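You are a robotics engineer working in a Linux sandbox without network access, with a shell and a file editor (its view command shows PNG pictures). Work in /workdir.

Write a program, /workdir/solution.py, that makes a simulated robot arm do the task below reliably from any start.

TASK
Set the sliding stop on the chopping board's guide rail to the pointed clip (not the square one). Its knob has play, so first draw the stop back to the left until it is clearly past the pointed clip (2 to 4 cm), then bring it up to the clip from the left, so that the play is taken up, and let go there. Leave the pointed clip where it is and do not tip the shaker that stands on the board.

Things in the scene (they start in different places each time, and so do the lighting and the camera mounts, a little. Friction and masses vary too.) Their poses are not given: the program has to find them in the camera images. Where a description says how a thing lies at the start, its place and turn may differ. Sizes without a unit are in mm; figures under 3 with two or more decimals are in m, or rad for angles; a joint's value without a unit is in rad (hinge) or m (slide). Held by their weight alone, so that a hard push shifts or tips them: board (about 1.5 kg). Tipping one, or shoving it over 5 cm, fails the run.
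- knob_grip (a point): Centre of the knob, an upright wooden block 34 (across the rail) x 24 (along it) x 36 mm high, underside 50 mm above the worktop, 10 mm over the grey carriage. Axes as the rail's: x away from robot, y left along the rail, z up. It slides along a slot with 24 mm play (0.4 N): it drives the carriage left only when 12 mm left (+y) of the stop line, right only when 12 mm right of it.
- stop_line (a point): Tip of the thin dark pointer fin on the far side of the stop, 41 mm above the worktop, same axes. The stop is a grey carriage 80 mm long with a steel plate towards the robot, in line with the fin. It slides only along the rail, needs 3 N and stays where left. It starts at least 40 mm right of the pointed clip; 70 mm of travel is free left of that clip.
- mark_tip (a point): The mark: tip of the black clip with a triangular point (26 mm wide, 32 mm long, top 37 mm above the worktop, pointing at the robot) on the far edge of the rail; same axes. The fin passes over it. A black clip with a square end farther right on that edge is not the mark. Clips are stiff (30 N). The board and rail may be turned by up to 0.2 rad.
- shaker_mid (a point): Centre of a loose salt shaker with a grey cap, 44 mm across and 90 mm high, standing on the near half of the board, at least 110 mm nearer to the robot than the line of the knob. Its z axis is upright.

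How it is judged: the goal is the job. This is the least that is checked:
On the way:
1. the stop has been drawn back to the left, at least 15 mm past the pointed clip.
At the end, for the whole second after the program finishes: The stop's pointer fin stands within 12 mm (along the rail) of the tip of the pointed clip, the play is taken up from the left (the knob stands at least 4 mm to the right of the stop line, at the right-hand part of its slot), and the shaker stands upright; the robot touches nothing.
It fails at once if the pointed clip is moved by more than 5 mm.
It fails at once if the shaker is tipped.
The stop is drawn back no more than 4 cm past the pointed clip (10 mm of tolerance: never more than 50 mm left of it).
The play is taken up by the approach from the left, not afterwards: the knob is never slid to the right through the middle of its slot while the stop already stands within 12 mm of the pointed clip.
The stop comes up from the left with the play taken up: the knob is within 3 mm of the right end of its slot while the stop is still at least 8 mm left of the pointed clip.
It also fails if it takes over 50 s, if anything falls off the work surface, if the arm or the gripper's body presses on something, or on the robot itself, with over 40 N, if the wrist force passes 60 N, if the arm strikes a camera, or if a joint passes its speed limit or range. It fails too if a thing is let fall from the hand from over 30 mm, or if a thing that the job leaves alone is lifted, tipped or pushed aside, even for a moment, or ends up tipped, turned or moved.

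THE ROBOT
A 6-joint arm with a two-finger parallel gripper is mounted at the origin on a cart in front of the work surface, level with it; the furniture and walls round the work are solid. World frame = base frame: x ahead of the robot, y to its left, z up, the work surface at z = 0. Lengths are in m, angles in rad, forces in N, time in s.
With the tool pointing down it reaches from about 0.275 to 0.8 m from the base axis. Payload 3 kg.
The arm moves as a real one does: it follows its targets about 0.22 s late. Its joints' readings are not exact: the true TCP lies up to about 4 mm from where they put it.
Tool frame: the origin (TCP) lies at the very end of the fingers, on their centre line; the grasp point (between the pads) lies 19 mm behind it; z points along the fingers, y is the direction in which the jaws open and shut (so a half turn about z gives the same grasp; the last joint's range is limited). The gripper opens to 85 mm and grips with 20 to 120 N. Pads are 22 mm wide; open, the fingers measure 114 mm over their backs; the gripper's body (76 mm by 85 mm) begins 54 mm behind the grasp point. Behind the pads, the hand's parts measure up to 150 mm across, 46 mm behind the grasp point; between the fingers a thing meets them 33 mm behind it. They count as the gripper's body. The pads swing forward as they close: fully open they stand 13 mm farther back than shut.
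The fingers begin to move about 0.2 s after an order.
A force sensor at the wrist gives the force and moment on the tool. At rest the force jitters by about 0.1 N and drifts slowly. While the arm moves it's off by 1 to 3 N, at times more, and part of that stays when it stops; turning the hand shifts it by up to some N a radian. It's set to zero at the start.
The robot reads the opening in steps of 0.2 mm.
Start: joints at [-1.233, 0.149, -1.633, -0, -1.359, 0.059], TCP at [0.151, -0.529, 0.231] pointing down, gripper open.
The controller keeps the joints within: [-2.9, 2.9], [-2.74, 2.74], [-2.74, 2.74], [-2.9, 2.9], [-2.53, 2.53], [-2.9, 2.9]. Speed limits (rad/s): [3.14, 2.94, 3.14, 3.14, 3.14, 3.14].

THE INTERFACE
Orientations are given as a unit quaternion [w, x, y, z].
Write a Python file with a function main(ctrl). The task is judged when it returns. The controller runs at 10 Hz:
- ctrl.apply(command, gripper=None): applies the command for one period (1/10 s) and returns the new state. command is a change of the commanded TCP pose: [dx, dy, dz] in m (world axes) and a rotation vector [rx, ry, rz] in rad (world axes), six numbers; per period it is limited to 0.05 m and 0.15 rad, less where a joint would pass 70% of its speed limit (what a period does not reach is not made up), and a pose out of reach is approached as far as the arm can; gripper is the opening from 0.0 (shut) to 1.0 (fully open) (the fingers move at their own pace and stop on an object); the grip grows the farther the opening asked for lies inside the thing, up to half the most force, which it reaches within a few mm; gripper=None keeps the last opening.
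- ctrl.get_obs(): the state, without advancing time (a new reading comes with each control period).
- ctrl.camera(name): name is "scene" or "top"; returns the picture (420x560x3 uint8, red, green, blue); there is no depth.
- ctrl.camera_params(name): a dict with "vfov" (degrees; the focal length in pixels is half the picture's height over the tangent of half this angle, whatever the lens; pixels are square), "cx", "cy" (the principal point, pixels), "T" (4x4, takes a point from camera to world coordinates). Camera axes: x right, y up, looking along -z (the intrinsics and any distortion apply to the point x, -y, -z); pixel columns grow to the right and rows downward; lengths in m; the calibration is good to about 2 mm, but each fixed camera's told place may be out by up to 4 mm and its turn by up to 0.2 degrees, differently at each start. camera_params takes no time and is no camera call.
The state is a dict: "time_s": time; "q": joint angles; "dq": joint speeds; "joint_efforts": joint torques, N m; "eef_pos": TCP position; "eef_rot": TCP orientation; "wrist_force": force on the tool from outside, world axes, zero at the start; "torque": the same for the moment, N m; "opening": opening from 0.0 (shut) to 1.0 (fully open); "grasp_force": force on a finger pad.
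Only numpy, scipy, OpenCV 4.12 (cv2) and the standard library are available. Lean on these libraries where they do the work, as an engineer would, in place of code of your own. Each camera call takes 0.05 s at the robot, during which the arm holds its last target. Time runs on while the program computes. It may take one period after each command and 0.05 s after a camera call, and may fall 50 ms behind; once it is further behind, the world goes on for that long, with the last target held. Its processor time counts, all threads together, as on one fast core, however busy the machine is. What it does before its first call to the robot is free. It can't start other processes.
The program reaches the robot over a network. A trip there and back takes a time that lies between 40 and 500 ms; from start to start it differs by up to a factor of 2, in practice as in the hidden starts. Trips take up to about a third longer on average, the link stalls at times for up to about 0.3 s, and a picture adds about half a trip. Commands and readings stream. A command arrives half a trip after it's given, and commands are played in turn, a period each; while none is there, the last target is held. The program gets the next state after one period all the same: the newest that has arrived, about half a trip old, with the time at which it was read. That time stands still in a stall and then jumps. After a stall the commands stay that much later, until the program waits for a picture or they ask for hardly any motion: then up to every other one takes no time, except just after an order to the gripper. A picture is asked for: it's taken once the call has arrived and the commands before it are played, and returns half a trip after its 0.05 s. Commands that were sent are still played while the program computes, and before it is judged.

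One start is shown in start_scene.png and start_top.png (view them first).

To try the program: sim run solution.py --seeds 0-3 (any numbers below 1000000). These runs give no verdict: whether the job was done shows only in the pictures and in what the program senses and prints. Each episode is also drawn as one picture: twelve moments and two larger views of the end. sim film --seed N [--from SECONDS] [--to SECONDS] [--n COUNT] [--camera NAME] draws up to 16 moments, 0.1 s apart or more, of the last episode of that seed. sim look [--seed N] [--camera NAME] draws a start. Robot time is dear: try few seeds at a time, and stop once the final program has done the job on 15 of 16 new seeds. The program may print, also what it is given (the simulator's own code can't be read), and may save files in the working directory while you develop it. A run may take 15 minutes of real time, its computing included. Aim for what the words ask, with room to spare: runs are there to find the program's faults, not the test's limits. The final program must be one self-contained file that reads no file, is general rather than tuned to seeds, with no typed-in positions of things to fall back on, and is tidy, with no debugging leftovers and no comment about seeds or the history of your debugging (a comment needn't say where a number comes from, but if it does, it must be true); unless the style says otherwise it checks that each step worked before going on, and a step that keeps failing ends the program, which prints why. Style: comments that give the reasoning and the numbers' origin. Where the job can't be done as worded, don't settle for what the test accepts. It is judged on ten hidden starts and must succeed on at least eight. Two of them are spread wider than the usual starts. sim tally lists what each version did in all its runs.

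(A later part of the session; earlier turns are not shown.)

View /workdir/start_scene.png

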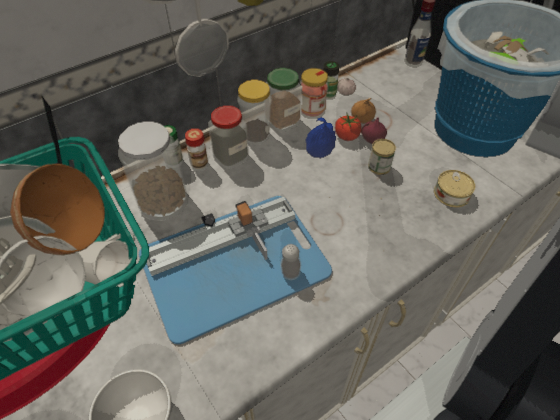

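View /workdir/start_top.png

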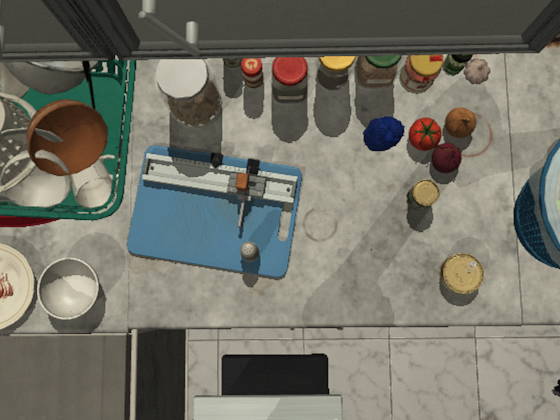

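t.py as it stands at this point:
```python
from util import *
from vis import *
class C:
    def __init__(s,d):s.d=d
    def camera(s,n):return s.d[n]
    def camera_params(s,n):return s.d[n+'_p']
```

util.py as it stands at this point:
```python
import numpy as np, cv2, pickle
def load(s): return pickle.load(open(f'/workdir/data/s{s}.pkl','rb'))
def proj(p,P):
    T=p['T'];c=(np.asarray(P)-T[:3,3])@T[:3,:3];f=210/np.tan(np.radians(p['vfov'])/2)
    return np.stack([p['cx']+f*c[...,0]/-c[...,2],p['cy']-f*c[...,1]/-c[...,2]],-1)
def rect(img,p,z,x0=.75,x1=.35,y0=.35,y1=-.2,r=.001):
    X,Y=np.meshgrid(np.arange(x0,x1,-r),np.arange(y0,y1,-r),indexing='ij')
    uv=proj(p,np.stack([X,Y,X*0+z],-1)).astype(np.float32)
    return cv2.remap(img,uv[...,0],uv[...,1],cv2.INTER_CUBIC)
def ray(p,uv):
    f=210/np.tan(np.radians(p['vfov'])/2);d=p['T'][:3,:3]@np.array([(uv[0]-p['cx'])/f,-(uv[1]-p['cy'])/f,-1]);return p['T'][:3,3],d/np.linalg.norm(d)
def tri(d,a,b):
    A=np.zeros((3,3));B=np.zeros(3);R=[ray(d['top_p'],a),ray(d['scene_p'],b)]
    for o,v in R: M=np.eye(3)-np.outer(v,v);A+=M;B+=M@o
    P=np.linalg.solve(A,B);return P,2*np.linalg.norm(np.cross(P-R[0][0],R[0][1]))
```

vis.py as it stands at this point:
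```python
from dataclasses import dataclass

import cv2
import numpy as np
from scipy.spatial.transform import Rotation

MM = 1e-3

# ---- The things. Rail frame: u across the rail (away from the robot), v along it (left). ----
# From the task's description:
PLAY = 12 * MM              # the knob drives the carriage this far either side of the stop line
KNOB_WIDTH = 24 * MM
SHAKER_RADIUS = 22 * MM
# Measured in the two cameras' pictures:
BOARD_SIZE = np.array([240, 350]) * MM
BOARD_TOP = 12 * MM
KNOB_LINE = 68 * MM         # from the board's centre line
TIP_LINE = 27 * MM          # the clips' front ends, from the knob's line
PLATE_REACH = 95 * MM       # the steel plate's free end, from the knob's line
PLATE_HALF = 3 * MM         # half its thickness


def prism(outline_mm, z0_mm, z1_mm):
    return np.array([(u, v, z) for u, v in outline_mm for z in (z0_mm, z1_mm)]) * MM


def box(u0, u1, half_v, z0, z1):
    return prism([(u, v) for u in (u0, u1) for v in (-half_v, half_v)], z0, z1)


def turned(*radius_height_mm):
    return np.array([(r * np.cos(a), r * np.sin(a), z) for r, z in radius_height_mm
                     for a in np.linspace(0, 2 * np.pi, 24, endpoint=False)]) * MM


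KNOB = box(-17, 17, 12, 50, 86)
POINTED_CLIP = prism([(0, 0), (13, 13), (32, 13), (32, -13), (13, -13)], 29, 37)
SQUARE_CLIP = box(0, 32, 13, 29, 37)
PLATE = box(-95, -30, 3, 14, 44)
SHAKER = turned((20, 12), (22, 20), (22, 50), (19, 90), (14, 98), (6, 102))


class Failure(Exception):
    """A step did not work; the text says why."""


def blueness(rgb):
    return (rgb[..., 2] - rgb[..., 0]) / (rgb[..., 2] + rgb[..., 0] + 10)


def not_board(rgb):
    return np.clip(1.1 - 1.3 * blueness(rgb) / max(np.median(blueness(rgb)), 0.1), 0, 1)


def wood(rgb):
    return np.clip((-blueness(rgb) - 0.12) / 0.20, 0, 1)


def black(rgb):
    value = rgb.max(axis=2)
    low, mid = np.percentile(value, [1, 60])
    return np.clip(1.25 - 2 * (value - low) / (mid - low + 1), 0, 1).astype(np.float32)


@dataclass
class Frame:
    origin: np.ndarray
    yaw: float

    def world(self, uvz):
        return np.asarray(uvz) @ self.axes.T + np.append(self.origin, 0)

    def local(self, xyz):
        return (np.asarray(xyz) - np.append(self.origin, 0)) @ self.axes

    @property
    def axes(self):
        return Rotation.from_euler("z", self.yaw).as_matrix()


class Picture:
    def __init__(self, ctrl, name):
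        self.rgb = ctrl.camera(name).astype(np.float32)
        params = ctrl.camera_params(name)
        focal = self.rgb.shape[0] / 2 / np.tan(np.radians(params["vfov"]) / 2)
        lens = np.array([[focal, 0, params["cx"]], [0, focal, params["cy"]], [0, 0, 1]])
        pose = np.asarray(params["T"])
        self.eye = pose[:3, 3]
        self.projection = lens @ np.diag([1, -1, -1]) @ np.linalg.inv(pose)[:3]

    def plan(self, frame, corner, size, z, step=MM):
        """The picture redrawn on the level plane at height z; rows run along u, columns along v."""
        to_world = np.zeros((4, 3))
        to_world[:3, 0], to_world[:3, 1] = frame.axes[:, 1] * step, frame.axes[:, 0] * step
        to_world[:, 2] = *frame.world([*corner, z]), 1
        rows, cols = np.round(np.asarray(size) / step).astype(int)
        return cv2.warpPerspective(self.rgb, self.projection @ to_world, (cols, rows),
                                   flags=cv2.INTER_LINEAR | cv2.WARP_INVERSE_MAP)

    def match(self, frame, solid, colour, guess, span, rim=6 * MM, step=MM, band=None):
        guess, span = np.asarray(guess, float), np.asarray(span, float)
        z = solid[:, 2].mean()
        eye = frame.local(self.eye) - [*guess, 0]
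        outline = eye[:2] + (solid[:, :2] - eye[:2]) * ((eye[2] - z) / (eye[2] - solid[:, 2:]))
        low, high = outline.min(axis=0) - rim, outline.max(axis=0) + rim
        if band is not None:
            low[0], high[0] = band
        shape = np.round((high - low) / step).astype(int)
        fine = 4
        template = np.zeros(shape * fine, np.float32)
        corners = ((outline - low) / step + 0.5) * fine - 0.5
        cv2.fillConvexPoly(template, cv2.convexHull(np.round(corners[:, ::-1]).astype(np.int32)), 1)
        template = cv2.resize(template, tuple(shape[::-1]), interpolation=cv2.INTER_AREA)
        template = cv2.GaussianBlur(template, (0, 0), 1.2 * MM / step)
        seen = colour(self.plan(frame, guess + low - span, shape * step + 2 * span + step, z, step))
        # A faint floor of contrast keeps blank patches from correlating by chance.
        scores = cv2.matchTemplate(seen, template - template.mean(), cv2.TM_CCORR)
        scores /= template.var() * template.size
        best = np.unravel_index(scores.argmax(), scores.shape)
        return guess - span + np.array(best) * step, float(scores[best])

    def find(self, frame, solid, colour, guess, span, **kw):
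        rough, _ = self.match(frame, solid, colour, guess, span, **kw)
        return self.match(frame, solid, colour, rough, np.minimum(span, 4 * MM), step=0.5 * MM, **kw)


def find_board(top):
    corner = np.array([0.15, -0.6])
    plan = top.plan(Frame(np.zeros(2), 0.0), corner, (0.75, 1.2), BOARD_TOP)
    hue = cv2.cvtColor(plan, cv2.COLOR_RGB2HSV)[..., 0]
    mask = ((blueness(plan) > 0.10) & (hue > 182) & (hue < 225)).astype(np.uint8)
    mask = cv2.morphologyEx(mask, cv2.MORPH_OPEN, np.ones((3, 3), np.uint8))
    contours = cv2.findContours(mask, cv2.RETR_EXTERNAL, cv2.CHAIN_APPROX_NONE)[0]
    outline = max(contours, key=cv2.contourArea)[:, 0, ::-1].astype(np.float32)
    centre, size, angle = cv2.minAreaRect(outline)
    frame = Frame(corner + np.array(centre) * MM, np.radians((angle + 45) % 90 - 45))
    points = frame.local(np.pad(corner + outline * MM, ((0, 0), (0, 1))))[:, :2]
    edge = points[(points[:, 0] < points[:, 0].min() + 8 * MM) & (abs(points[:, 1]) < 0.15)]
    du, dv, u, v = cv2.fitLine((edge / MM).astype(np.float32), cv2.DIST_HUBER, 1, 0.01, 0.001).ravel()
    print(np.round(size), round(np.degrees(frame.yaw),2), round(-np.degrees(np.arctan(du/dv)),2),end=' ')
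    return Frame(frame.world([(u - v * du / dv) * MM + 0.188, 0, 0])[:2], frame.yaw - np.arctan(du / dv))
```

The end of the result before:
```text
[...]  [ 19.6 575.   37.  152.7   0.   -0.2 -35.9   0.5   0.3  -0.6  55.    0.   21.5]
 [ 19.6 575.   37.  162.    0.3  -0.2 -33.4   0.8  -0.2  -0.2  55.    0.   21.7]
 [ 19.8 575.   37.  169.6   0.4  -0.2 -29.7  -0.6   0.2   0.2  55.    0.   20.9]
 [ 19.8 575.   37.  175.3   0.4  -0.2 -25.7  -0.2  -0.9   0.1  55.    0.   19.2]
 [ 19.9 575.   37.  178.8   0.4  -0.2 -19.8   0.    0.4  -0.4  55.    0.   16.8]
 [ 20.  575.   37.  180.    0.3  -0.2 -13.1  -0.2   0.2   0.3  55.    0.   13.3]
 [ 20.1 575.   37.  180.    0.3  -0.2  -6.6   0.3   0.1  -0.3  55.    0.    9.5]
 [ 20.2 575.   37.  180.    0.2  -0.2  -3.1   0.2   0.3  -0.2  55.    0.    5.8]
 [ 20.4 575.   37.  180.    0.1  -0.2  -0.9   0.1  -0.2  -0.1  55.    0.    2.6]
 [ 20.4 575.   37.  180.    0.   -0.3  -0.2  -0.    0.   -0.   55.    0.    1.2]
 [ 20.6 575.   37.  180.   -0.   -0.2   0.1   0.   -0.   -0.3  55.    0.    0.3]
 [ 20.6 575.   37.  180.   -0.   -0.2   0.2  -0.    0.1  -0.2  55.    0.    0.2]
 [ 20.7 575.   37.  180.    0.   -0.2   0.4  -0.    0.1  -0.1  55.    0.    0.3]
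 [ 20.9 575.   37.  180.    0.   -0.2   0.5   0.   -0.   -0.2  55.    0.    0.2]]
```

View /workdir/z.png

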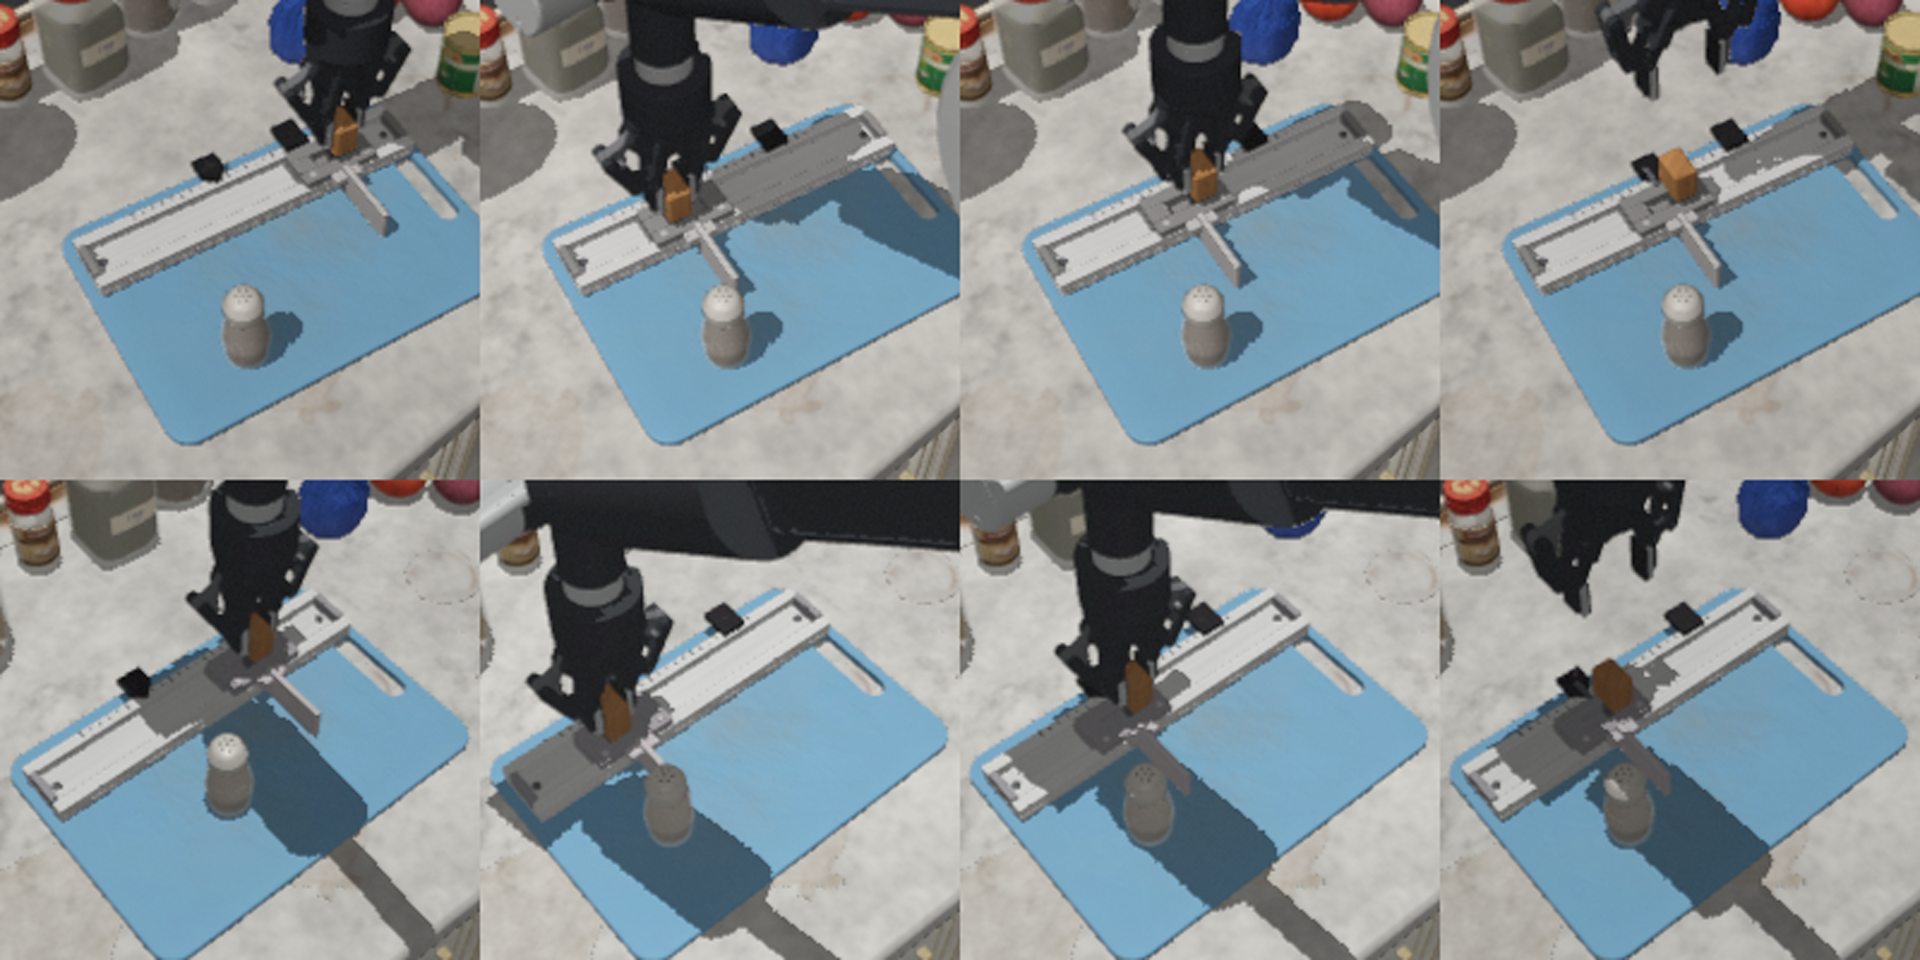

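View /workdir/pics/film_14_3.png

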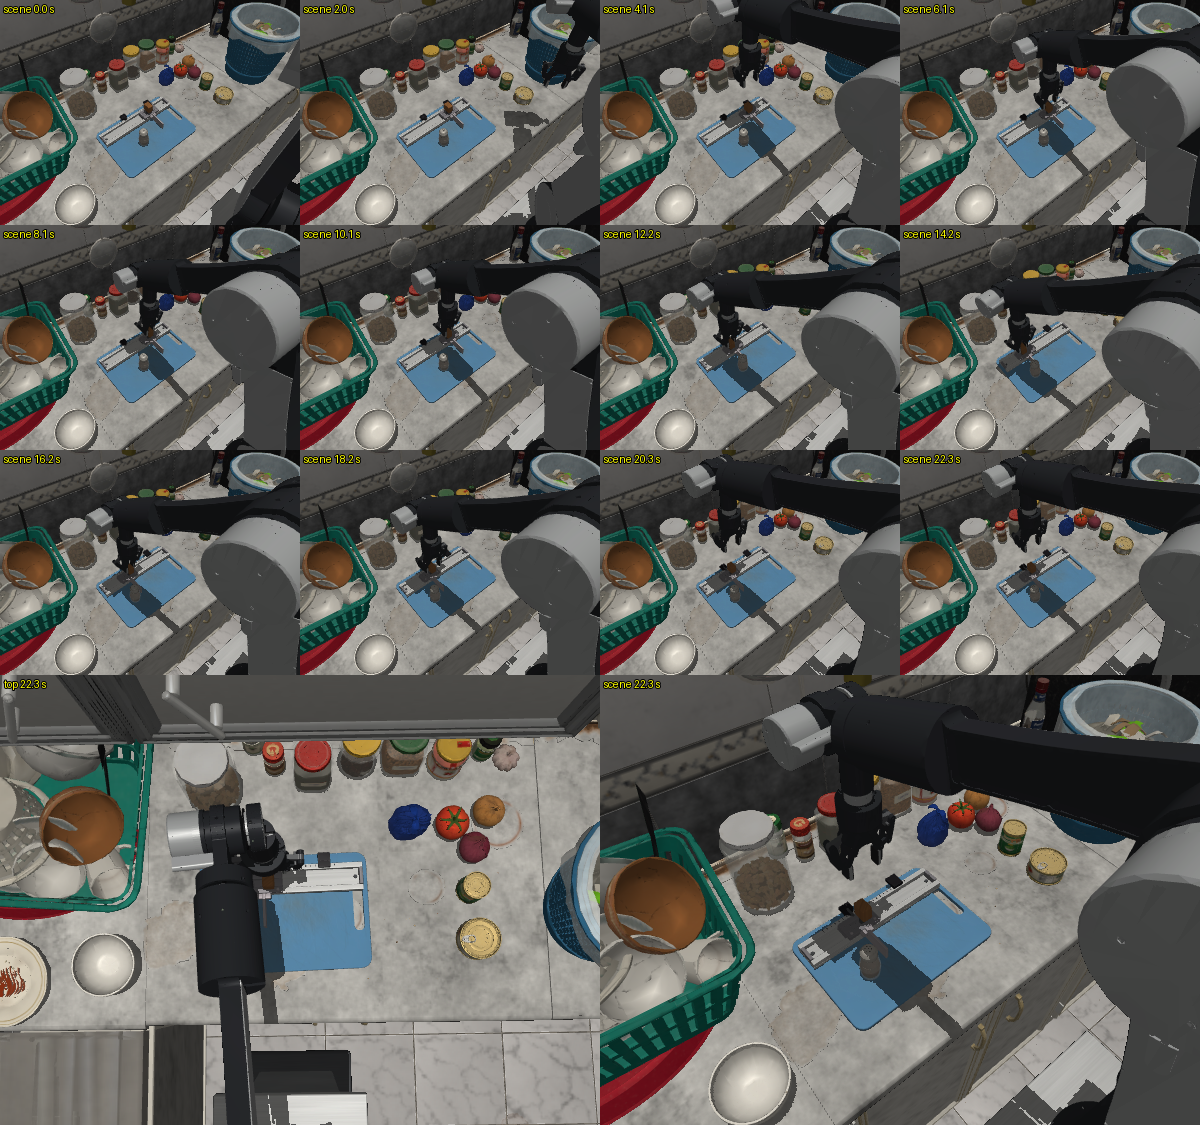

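```bash
cd /workdir; cat > t3.py <<'E'
from t import *
np.set_printoptions(precision=2,suppress=True,linewidth=200)
A=[];S=[]
for s in range(12):
  c=C(load(s));top=Picture(c,'top');f=find_board(top)
  k=top.find(f,KNOB,wood,(0,0),(.015,.17));pl=top.find(f,PLATE,not_board,k[0],(0,.02),band=(-.08,-.05))[0]
  sh=top.find(f,SHAKER,not_board,(-.12,0),(.05,.155))[0]
  a=top.plan(f,(-.115,pl[1]-.02),(.17,.04),.044,.00025);A.append(a)
  p=not_board(a)[:,76:85].mean(1);i=np.argmax(p>.5*np.median(p[120:200]));
  b=top.plan(f,sh-.035,(.07,.07),.04,.00025);S.append(b);q=not_board(b)[:,130:150].mean(1)>.5
  print('plate end',-115+i*.25,'shaker',np.flatnonzero(q)[[0,-1]]*.25-35, 'x',f.world([*pl,0])[0].round(2))
cv2.imwrite('z.png',np.mean(A,0)[::-1,::-1,::-1].astype(np.uint8))
E
python3 t3.py
```

```text
[360. 250.] -11.25 0.01 plate end -95.75 shaker [-21.5   22.75] x 0.59
[249. 358.] 10.26 0.04 plate end -96.0 shaker [-20.75  21.  ] x 0.56
[360. 250.] -9.38 -0.0 plate end -95.5 shaker [-20.   20.5] x 0.56
[249. 359.] 2.02 -0.03 plate end -96.0 shaker [-21.    21.25] x 0.59
[358. 249.] -9.83 0.04 plate end -95.0 shaker [-20.  20.] x 0.58
[358. 248.] -5.08 0.05 plate end -96.25 shaker [-20.5   21.25] x 0.55
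[359. 251.] -2.77 0.02 plate end -94.5 shaker [-19.75  22.  ] x 0.64
[359. 250.] -6.2 0.01 plate end -96.0 shaker [-20.25  20.25] x 0.58
[249. 358.] 6.53 0.03 plate end -96.5 shaker [-20.25  21.25] x 0.58
[250. 359.] 6.25 0.0 plate end -93.75 shaker [-21.5   22.75] x 0.6
[359. 249.] -8.16 0.03 plate end -95.75 shaker [-21.    21.25] x 0.57
[359. 250.] -10.8 0.03 plate end -93.75 shaker [-20.25  20.  ] x 0.51
```

```bash
cd /workdir; cat > solution.py <<'E'
"""Set the sliding stop on the chopping board's rail to the pointed clip, coming from the left.

1. Find the board, the knob, the stop, the pointed clip and the shaker in the top picture.
2. If the stop's steel plate would run into the shaker, stand the shaker nearer the board's edge.
3. Take the knob loosely between the pads, draw the stop 3 cm past the clip and bring it back,
   watching the plate with the scene camera (the arm hides it from the top camera).
4. Let go, withdraw, and check the result in a new top picture.

Places are given in the rail's frame: u across the rail (0 on the knob's line, positive away from
the robot), v along it (positive to the left), z up from the worktop.
"""
from dataclasses import dataclass

import cv2
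import numpy as np
from scipy.spatial.transform import Rotation

MM = 1e-3

# ---- From the task's description ----
PERIOD = 0.1
FULL_OPENING = 85 * MM
PLAY = 12 * MM              # the knob drives the stop from this far either side of the stop line
KNOB_WIDTH = 24 * MM
SHAKER_RADIUS = 22 * MM

# ---- Measured in the cameras' pictures ----
BOARD_LENGTH = 360 * MM
BOARD_TOP = 12 * MM
NEAR_EDGE = -187 * MM       # u of the board's near edge
TIP_LINE = 27 * MM          # u of the clips' front ends
PLATE_END = -95 * MM        # u of the steel plate's free end

# ---- Choices ----
DRAW_BACK = 30 * MM         # the middle of the 2 to 4 cm asked for
TOLERANCE = 5 * MM          # accepted at the end: under half of the 12 mm allowed
PARKING_LINE = -148 * MM    # u for a shaker set aside: 31 mm from the plate, 17 mm from the edge
HOVER = 140 * MM            # the fingertips pass 38 mm over the shaker, the board's tallest thing
KNOB_LEVEL = 57 * MM        # fingertips 17 mm over the carriage, pads on most of the knob
SHAKER_LEVEL = 60 * MM      # fingertips over the plate (44 mm), palm 10 mm over the shaker's cap
# The arm is so stiff that a clamped knob turns tenths of a millimetre of path error into tens of
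# newtons. With a little slack on each side, one pad pushes and only the 3 N of sliding act.
SLACK = 2 * MM
CLEAR_OF_KNOB = 56 * MM     # jaw openings that leave some 16 mm each side for camera and arm error
CLEAR_OF_SHAKER = 76 * MM
FORCE_LIMIT = 30.0          # N: half the wrist's limit, ten times what the stop needs
LATEST_RETRY = 28.0         # s: a second setting begun later might not end within the 50 s


class Failure(Exception):
    """A step did not work; the text says why."""


# ---------------------------------------------- Seeing ----------------------------------------------

def prism(outline, bottom, top):
    return np.array([(u, v, z) for u, v in outline for z in (bottom, top)]) * MM


def block(u0, u1, half_width, bottom, top):
    return prism([(u, v) for u in (u0, u1) for v in (-half_width, half_width)], bottom, top)


def lathed(*radius_and_height):
    return np.array([(r * np.cos(a), r * np.sin(a), z) for r, z in radius_and_height
                     for a in np.linspace(0, 2 * np.pi, 24, endpoint=False)]) * MM


# Convex models of the things (corners in mm), from the description and the pictures.
KNOB = block(-17, 17, 12, 50, 86)
POINTED_CLIP = prism([(0, 0), (13, 13), (32, 13), (32, -13), (13, -13)], 29, 37)
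SQUARE_CLIP = block(0, 32, 13, 29, 37)
PLATE = block(-95, -30, 3, 14, 44)
SHAKER = lathed((20, 12), (22, 20), (22, 50), (19, 90), (14, 98), (6, 102))


def blueness(rgb):
    """A colour ratio, so shadows hardly change it: board about 0.25, greys 0, wood -0.4."""
    return (rgb[..., 2] - rgb[..., 0]) / (rgb[..., 2] + rgb[..., 0] + 10)


# Each of these maps a patch to about 1 on the thing sought and about 0 around it.
def not_blue(rgb):
    blue = blueness(rgb)
    return np.clip(1.1 - 1.3 * blue / max(float(np.percentile(blue, 75)), 0.1), 0, 1)


def wooden(rgb):
    return np.clip((-blueness(rgb) - 0.12) / 0.20, 0, 1)


def black(rgb):
    value = rgb.max(axis=2)
    darkest, usual = map(float, np.percentile(value, [1, 60]))
    return np.clip(1.25 - 2 * (value - darkest) / (usual - darkest + 1), 0, 1)


@dataclass
class Frame:
    """A level frame on the worktop."""
    origin: np.ndarray
    yaw: float

    @property
    def axes(self):
        return Rotation.from_euler("z", self.yaw).as_matrix()

    def world(self, uvz):
        return np.asarray(uvz) @ self.axes.T + self.origin

    def local(self, xyz):
        return (np.asarray(xyz) - self.origin) @ self.axes


class Picture:
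    """One picture together with its camera's calibration."""

    def __init__(self, ctrl, name):
        self.rgb = ctrl.camera(name).astype(np.float32)
        params = ctrl.camera_params(name)
        focal = self.rgb.shape[0] / 2 / np.tan(np.radians(params["vfov"]) / 2)
        lens = np.array([[focal, 0, params["cx"]], [0, focal, params["cy"]], [0, 0, 1]])
        pose = np.asarray(params["T"])
        self.eye = pose[:3, 3]
        self.projection = lens @ np.diag([1, -1, -1]) @ np.linalg.inv(pose)[:3]

    def plan(self, frame, corner, size, z, step=MM):
        """The picture redrawn to scale on the level plane z; rows go along u, columns along v."""
        to_world = np.zeros((4, 3))
        to_world[:3, :2] = frame.axes[:, [1, 0]] * step
        to_world[:, 2] = *frame.world([*corner, z]), 1
        rows, cols = np.round(np.asarray(size) / step).astype(int)
        return cv2.warpPerspective(self.rgb, self.projection @ to_world, (cols, rows),
                                   flags=cv2.INTER_LINEAR | cv2.WARP_INVERSE_MAP)

    def match(self, frame, solid, colour, guess, span, step, strip=None):
        """Slide the solid's silhouette over guess +- span; return the best place and its score.

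        The score is the contrast in `colour` between the silhouette and a 6 mm rim round it:
        1 for a perfect match, 0 for none. `strip` limits the comparison to a range of u.
        """
        guess, span = np.asarray(guess, float), np.asarray(span, float)
        z = solid[:, 2].mean()
        eye = frame.local(self.eye) - [*guess, 0]
        outline = eye[:2] + (solid[:, :2] - eye[:2]) * (eye[2] - z) / (eye[2] - solid[:, 2:])
        low, high = outline.min(axis=0) - 6 * MM, outline.max(axis=0) + 6 * MM
        if strip is not None:
            low[0], high[0] = strip
        rows, cols = np.round((high - low) / step).astype(int)

        # Drawn four times finer and shrunk, for soft edges; then blurred by half a camera pixel.
        template = np.zeros((4 * rows, 4 * cols), np.float32)
        corners = np.round(4 * (outline - low) / step + 1.5).astype(np.int32)
        cv2.fillConvexPoly(template, cv2.convexHull(corners[:, ::-1].copy()), 1)
        template = cv2.resize(template, (cols, rows), interpolation=cv2.INTER_AREA)
        template = cv2.GaussianBlur(template, (0, 0), 1.2 * MM / step)
        template -= template.mean()

        size = np.array([rows + 1, cols + 1]) * step + 2 * span
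        seen = colour(self.plan(frame, guess + low - span, size, z, step))
        scores = cv2.matchTemplate(seen, template, cv2.TM_CCORR) / (template ** 2).sum()
        best = np.unravel_index(scores.argmax(), scores.shape)
        return guess - span + np.array(best) * step, float(scores[best])

    def search(self, frame, solid, colour, guess, span):
        """Match twice: the silhouette depends on the place, so it is redrawn at the first hit."""
        rough, _ = self.match(frame, solid, colour, guess, span, MM)
        return self.match(frame, solid, colour, rough, (3 * MM, 3 * MM), 0.5 * MM)

    def find(self, name, frame, solid, colour, guess, span):
        place, score = self.search(frame, solid, colour, guess, span)
        if score < 0.55:    # things in plain view score 0.8 to 1
            raise Failure(f"cannot see the {name} (score {score:.2f})")
        return place

    def stop_line(self, frame, guess):
        """v of the steel plate, which is in line with the fin; None if it is hidden.

        It is matched in short strips, and those that the shaker or the arm spoil are left out.
        """
        strips = [self.match(frame, PLATE, not_blue, (guess[0], guess[1]), (0, 20 * MM), 0.5 * MM,
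                             strip=(u, u + 6 * MM)) for u in np.arange(-92, -50, 6) * MM]
        clean = [place[1] for place, score in strips if score > 0.8]
        agreeing = [v for v in clean if abs(v - np.median(clean)) < 1.5 * MM]
        return float(np.mean(agreeing)) if len(agreeing) >= 2 else None


def find_rail(top):
    """The rail's frame, from the near edge of the blue board, to which the rail is parallel."""
    corner, size = np.array([0.15, -0.6, 0]), (0.75, 1.2)   # all the worktop within reach
    plan = top.plan(Frame(np.zeros(3), 0.0), corner[:2], size, BOARD_TOP)
    hue = cv2.cvtColor(plan, cv2.COLOR_RGB2HSV)[..., 0]
    # The hue range keeps out the blue-green dish rack and the deep blue things on the worktop.
    mask = ((blueness(plan) > 0.10) & (hue > 182) & (hue < 225)).astype(np.uint8)
    mask = cv2.morphologyEx(mask, cv2.MORPH_OPEN, np.ones((3, 3), np.uint8))
    contours = cv2.findContours(mask, cv2.RETR_EXTERNAL, cv2.CHAIN_APPROX_NONE)[0]
    if not contours:
        raise Failure("cannot see the board")
    outline = max(contours, key=cv2.contourArea)[:, 0, ::-1].astype(np.float32)
    centre, sides, angle = cv2.minAreaRect(outline)
    if abs(max(sides) * MM - BOARD_LENGTH) > 30 * MM:
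        raise Failure(f"the blue patch is {max(sides):.0f} mm long and cannot be the board")

    rough = Frame(corner + np.array([*centre, 0]) * MM, np.radians((angle + 45) % 90 - 45))
    points = rough.local(corner + np.pad(outline, ((0, 0), (0, 1))) * MM)[:, :2] / MM
    edge = points[(points[:, 0] < points[:, 0].min() + 8) & (abs(points[:, 1]) < 150)]  # no corners
    du, dv, u, v = cv2.fitLine(edge.astype(np.float32), cv2.DIST_HUBER, 1, 0.01, 0.001).ravel()
    return Frame(rough.world([(u - v * du / dv) * MM - NEAR_EDGE, 0, 0]),
                 rough.yaw - np.arctan(du / dv))


def find_mark(top, rail, stop):
    """The tip of the pointed clip: of the two clips the left one, which must also look pointed."""
    def search(solid, right, left):
        return top.search(rail, solid, black, (TIP_LINE, (left + right) / 2),
                          (4 * MM, (left - right) / 2))

    end = BOARD_LENGTH / 2 - 30 * MM    # short of the dark block at the rail's end
    tip, score = search(POINTED_CLIP, stop + 25 * MM, end)      # it starts 40 mm left or more
    if tip[1] + 26 * MM < end:          # if that was the square clip, there is another to its left
        other, other_score = search(POINTED_CLIP, tip[1] + 26 * MM, end)
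        if other_score > 0.7:
            tip, score = other, other_score
    if score < 0.55 or score < search(SQUARE_CLIP, tip[1], tip[1])[1]:
        raise Failure(f"cannot see a pointed clip left of the stop (score {score:.2f})")
    return tip


@dataclass
class Layout:
    """Where the things stand in the rail's frame, as the top camera sees them."""
    knob: np.ndarray
    stop: float
    mark: np.ndarray
    shaker: np.ndarray


def survey(top, rail, mark=None):
    """Find everything; `mark` is where the pointed clip was seen before, if it was."""
    knob = top.find("knob", rail, KNOB, wooden, (0, 0), (8 * MM, BOARD_LENGTH / 2))
    stop = top.stop_line(rail, (0, knob[1]))
    if stop is None:
        raise Failure("cannot see the stop's plate")
    if mark is None:
        mark = find_mark(top, rail, stop)
    else:
        mark = top.find("pointed clip", rail, POINTED_CLIP, black, mark, (8 * MM, 8 * MM))
    # The span covers every place on the board between the rail and the near edge.
    shaker = top.find("shaker upright", rail, SHAKER, not_blue, (-115 * MM, 0), (55 * MM, 160 * MM))
    return Layout(knob, stop, mark, shaker)


def shaker_in_the_way(seen):
    """Would the plate touch the shaker anywhere between its start and the farthest draw-back?"""
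    farthest = seen.mark[1] + DRAW_BACK + 10 * MM
    across = max(PLATE_END - seen.shaker[0], 0)
    along = seen.shaker[1] - np.clip(seen.shaker[1], seen.stop - 10 * MM, farthest)
    return np.hypot(across, along) < SHAKER_RADIUS + 4 * MM     # the pictures are good to 2 mm


# ---------------------------------------------- Moving ----------------------------------------------

class Arm:
    """Straight, smooth moves with the tool pointing down and the jaws along the rail."""

    def __init__(self, ctrl, frame):
        self.ctrl, self.frame = ctrl, frame
        self.state = ctrl.get_obs()
        # Commands are changes and readings come late, so the commanded pose is kept here.
        self.target = self.home = frame.local(self.state["eef_pos"])
        self.attitude = Rotation.from_quat(np.roll(self.state["eef_rot"], -1))
        self.jaws = self.opening

    @property
    def opening(self):
        return self.state["opening"] * FULL_OPENING

    def step(self, shift=np.zeros(3), turn=np.zeros(3), guarded=True):
        self.state = self.ctrl.apply(np.concatenate([self.frame.axes @ shift, turn]),
                                     min(self.jaws / FULL_OPENING, 1.0))
        self.target = self.target + shift
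        self.attitude = Rotation.from_rotvec(turn) * self.attitude
        force = np.linalg.norm(self.state["wrist_force"])
        if guarded and force > FORCE_LIMIT:
            raise Failure(f"the hand met {force:.0f} N")

    def wait(self, done, complaint, guarded=True):
        """Hold still for the arm's lag, then until done() holds twice running; 3 s at most."""
        run = 0
        for count in range(30):
            self.step(guarded=guarded)
            run = run + 1 if count >= 2 and done() else 0
            if run == 2:
                return
        raise Failure(complaint)

    def glide(self, goal, speed):
        """Send a move of about this mean speed without waiting for the arm to finish it."""
        shift = np.asarray(goal) - self.target
        down = Rotation.from_euler("xz", [np.pi, self.frame.yaw])
        turn = (down * self.attitude.inv()).as_rotvec()
        seconds = max(np.linalg.norm(shift) / speed, np.linalg.norm(turn) / 0.6)    # 0.6 rad/s
        periods = int(seconds / PERIOD) + 3
        for share in np.diff(1 - np.cos(np.linspace(0, np.pi, periods + 1))) / 2:
            self.step(shift * share, turn * share)

    def move(self, goal, speed):
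        """Glide, and wait until the arm is seen to stand there."""
        def arrived():
            error = self.frame.local(self.state["eef_pos"]) - self.target
            return np.linalg.norm(error) < 2 * MM and np.abs(self.state["dq"]).max() < 0.02

        self.glide(goal, speed)
        self.wait(arrived, "the arm did not reach its target")

    def at_height(self, z):
        return [*self.target[:2], z]

    def narrow_jaws(self, opening):
        """Close at 40 mm/s, so that a pad that arrives first nudges the thing without a knock."""
        while self.jaws > opening:
            self.jaws = max(self.jaws - 4 * MM, opening)
            self.step()

    def open_jaws(self, opening):
        self.jaws = opening
        self.wait(lambda: self.opening > opening - 3 * MM, "the jaws did not open", guarded=False)


# ---------------------------------------------- The job ---------------------------------------------

def set_shaker_aside(arm, shaker):
    """Carry the shaker, just off the board, straight out of the plate's path."""
    def holding():
        return arm.state["grasp_force"] > 10 and 30 * MM < arm.opening < 50 * MM

    arm.jaws = CLEAR_OF_SHAKER
    arm.move([*shaker, HOVER], 0.30)
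    arm.move([*shaker, SHAKER_LEVEL], 0.08)
    arm.narrow_jaws(30 * MM)
    arm.wait(holding, "the jaws did not get hold of the shaker")
    arm.glide([*shaker, SHAKER_LEVEL + 10 * MM], 0.04)
    arm.glide([PARKING_LINE, shaker[1], SHAKER_LEVEL + 10 * MM], 0.08)
    # 1 mm short of the height it was taken from, so that the stiff arm does not press it down.
    arm.move(arm.at_height(SHAKER_LEVEL + MM), 0.02)
    if not holding():
        raise Failure("the shaker slipped out of the jaws")
    arm.open_jaws(CLEAR_OF_SHAKER)
    arm.glide(arm.at_height(HOVER), 0.12)


def set_stop(arm, seen, stop_offset):
    """Draw the stop past the mark and bring it back; the hand starts over the knob.

    stop_offset(expected) measures how far left of the mark the stop stands.
    """
    def slide(distance, speed):
        arm.move(arm.target + [0, distance, 0], speed)

    arm.move([*seen.knob, KNOB_LEVEL], 0.08)
    arm.narrow_jaws(KNOB_WIDTH + 2 * SLACK)
    arm.wait(lambda: abs(arm.opening - arm.jaws) < MM, "the jaws did not close round the knob")

    # The hand leads the stop by this much, whichever way it pushes.
    lead = PLAY + SLACK
    # The hand may be several millimetres from where the cameras put it: aim short, then top up.
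    aim = DRAW_BACK - 3 * MM
    slide(seen.mark[1] + aim + lead - arm.target[1], 0.05)
    offset = stop_offset(aim)
    if offset < DRAW_BACK - 4 * MM:
        slide(DRAW_BACK - offset, 0.03)
        offset = stop_offset(DRAW_BACK)
    print(f"drawn back to {offset / MM:.1f} mm left of the pointed clip")
    if not 20 * MM <= offset <= 40 * MM:
        raise Failure("the stop is not 2 to 4 cm past the pointed clip")

    # From here on only to the right: through the play, up to 6 mm short, then the measured rest.
    slide(-(2 * lead + offset - 6 * MM), 0.04)
    offset = stop_offset(6 * MM)
    for _ in range(2):
        if offset > 1.5 * MM:
            slide(-offset, 0.02)
            offset = stop_offset(0)

    arm.open_jaws(CLEAR_OF_KNOB)
    arm.glide(arm.at_height(HOVER), 0.12)


def do_job(ctrl):
    top, scene = Picture(ctrl, "top"), Picture(ctrl, "scene")
    rail = find_rail(top)
    seen = survey(top, rail)

    # The cameras' told poses are each a little off, so they see the same clip some millimetres
    # apart. The scene camera gets its own shifted frame, in which distances from the mark are
    # free of that error; the arm goes by the mean of the two.
    shift = scene.find("pointed clip", rail, POINTED_CLIP, black, seen.mark, (16 * MM, 16 * MM))
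    shift -= seen.mark
    scene_rail = Frame(rail.world([*shift, 0]), rail.yaw)
    arm = Arm(ctrl, Frame(rail.world([*shift / 2, 0]), rail.yaw))

    def stop_offset(expected):
        for _ in range(2):
            stop = Picture(ctrl, "scene").stop_line(scene_rail, (0, seen.mark[1] + expected))
            if stop is not None:
                return stop - seen.mark[1]
        raise Failure(f"the stop is not to be seen {expected / MM:.0f} mm left of the pointed clip")

    while True:
        blocked = shaker_in_the_way(seen)
        if blocked:
            print(f"the shaker, {-seen.shaker[0] / MM:.0f} mm from the knob's line, "
                  "is in the plate's path: setting it aside")
            set_shaker_aside(arm, seen.shaker)
        arm.jaws = CLEAR_OF_KNOB
        arm.move([*seen.knob, HOVER], 0.15 if blocked else 0.30)
        if blocked:
            Picture(ctrl, "scene").find("shaker upright in its new place", scene_rail, SHAKER, not_blue,
                                        (PARKING_LINE, seen.shaker[1]), (10 * MM, 12 * MM))
        set_stop(arm, seen, stop_offset)

        arm.move(arm.home, 0.30)
        seen = survey(Picture(ctrl, "top"), rail, seen.mark)
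        error, knob_right = seen.stop - seen.mark[1], seen.stop - seen.knob[1]
        result = (f"the stop is {error / MM:+.1f} mm left of the pointed clip, "
                  f"the knob {knob_right / MM:.1f} mm right of the stop line")
        if abs(error) <= TOLERANCE and knob_right >= PLAY - 4 * MM:
            print(f"done: {result}, the shaker upright")
            return
        if arm.state["time_s"] > LATEST_RETRY:
            raise Failure(f"{result}, and there is no time to set it again")
        print(f"{result}: setting it again")


def main(ctrl):
    try:
        do_job(ctrl)
    except Failure as failure:
        print(f"stopped: {failure}")
E
cat > t4.py <<'E'
from util import *
from solution import *
import solution,glob,time
class C:
    def __init__(s,d):s.d=d
    def camera(s,n):return s.d[n]
    def camera_params(s,n):return s.d[n+'_p']
np.set_printoptions(precision=1,suppress=True,linewidth=200)
if __name__=='__main__':
 for s in range(12):
  c=C(load(s));top=Picture(c,'top');sc=Picture(c,'scene');t=time.process_time();r=find_rail(top);L=survey(top,r)
  m=sc.find('m',r,POINTED_CLIP,black,L.mark,(.016,.016));f=Frame(r.world([*(m-L.mark),0]),r.yaw)
  print(s,L.knob*1e3,round(L.stop*1e3,1),L.mark*1e3,L.shaker*1e3,shaker_in_the_way(L),'scene-top',round((sc.stop_line(f,(0,L.stop))-L.stop)*1e3,1),
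   [round(top.search(r,S,black,L.mark,(.004,0))[1],2) for S in (POINTED_CLIP,SQUARE_CLIP)],round(time.process_time()-t,2))
E
python3 t4.py
cat > hook.py <<'E'

_main=main
def main(ctrl):
    import pickle
    log=[];pics=[]
    class W:
        def apply(s,c,g=None):
            o=ctrl.apply(c,g);log.append([o['time_s'],*o['eef_pos'],*o['wrist_force'],o['opening']*85,o['grasp_force']]);return o
        def get_obs(s):return ctrl.get_obs()
        def camera(s,n):
            p=ctrl.camera(n);pics.append((n,p,ctrl.camera_params(n)));return p
        def camera_params(s,n):return ctrl.camera_params(n)
    _sl=Picture.stop_line;_f=Picture.find;notes=[]
    def sl(s,f,g):
        v=_sl(s,f,g);notes.append('stop%+.1f'%((v-g[1])*1e3) if v is not None else 'stop?');return v
    def fi(s,name,*a):
        p,sc=s.search(*a);notes.append('%s(%.1f,%.1f)%.2f'%(name[:6],*p*1e3,sc));return _f(s,name,*a)
    Picture.stop_line=sl;Picture.find=fi
    try:_main(W())
    finally:
        k='%d'%(abs(pics[0][2]['T'][0,3])*1e6);print(k,*notes)
        pickle.dump((np.array(log),pics),open('/workdir/data/r%s.pkl'%k,'wb'))
E
cat solution.py hook.py > dev.py
```

```text
0 [ -0.5 -80.5] -77.5 [27.5 38. ] [-114.5   64. ] True scene-top -0.1 [0.98, 0.82] 1.04
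1 [ -1. -80.] -69.5 [26.  3.] [-108.5   46.5] True scene-top 0.1 [0.98, 0.82] 0.39
2 [  0. -92.] -86.0 [27. 22.] [-135.    87.5] False scene-top 0.7 [0.96, 0.79] 0.82
3 [ -0.5 -57.5] -61.9 [27.5 39.6] [-95.   44.5] True scene-top -1.0 [0.96, 0.81] 0.33
4 [ -1.  -67.5] -75.5 [26.5  4.5] [-152.5  -61.5] False scene-top -2.9 [0.99, 0.83] 0.63
5 [ -1.  -75.5] -85.4 [26.  12.6] [-108.5    5. ] True scene-top -0.9 [0.99, 0.83] 0.56
6 [  3. -57.] -56.9 [28.   8.6] [-79.5  44. ] True scene-top -0.9 [0.99, 0.85] 0.95
7 [ -0.5 -64.5] -74.5 [27. 29.] [-124.   134.5] False scene-top -0.3 [0.97, 0.82] 0.81
8 [  0.  -60.5] -65.1 [27.  -6.1] [-125.    20.5] False scene-top -1.5 [0.99, 0.82] 0.33
9 [   0.  -100.5] -90.0 [27. 26.] [-128.5   41.5] False scene-top 0.0 [0.95, 0.82] 0.66
10 [  0. -73.] -62.8 [27.  29.2] [-141.5  -95.5] False scene-top 1.1 [0.99, 0.82] 0.67
11 [  0. -71.] -71.5 [27.  -9.5] [-84.  44.] True scene-top -1.4 [0.97, 0.82] 0.37
```

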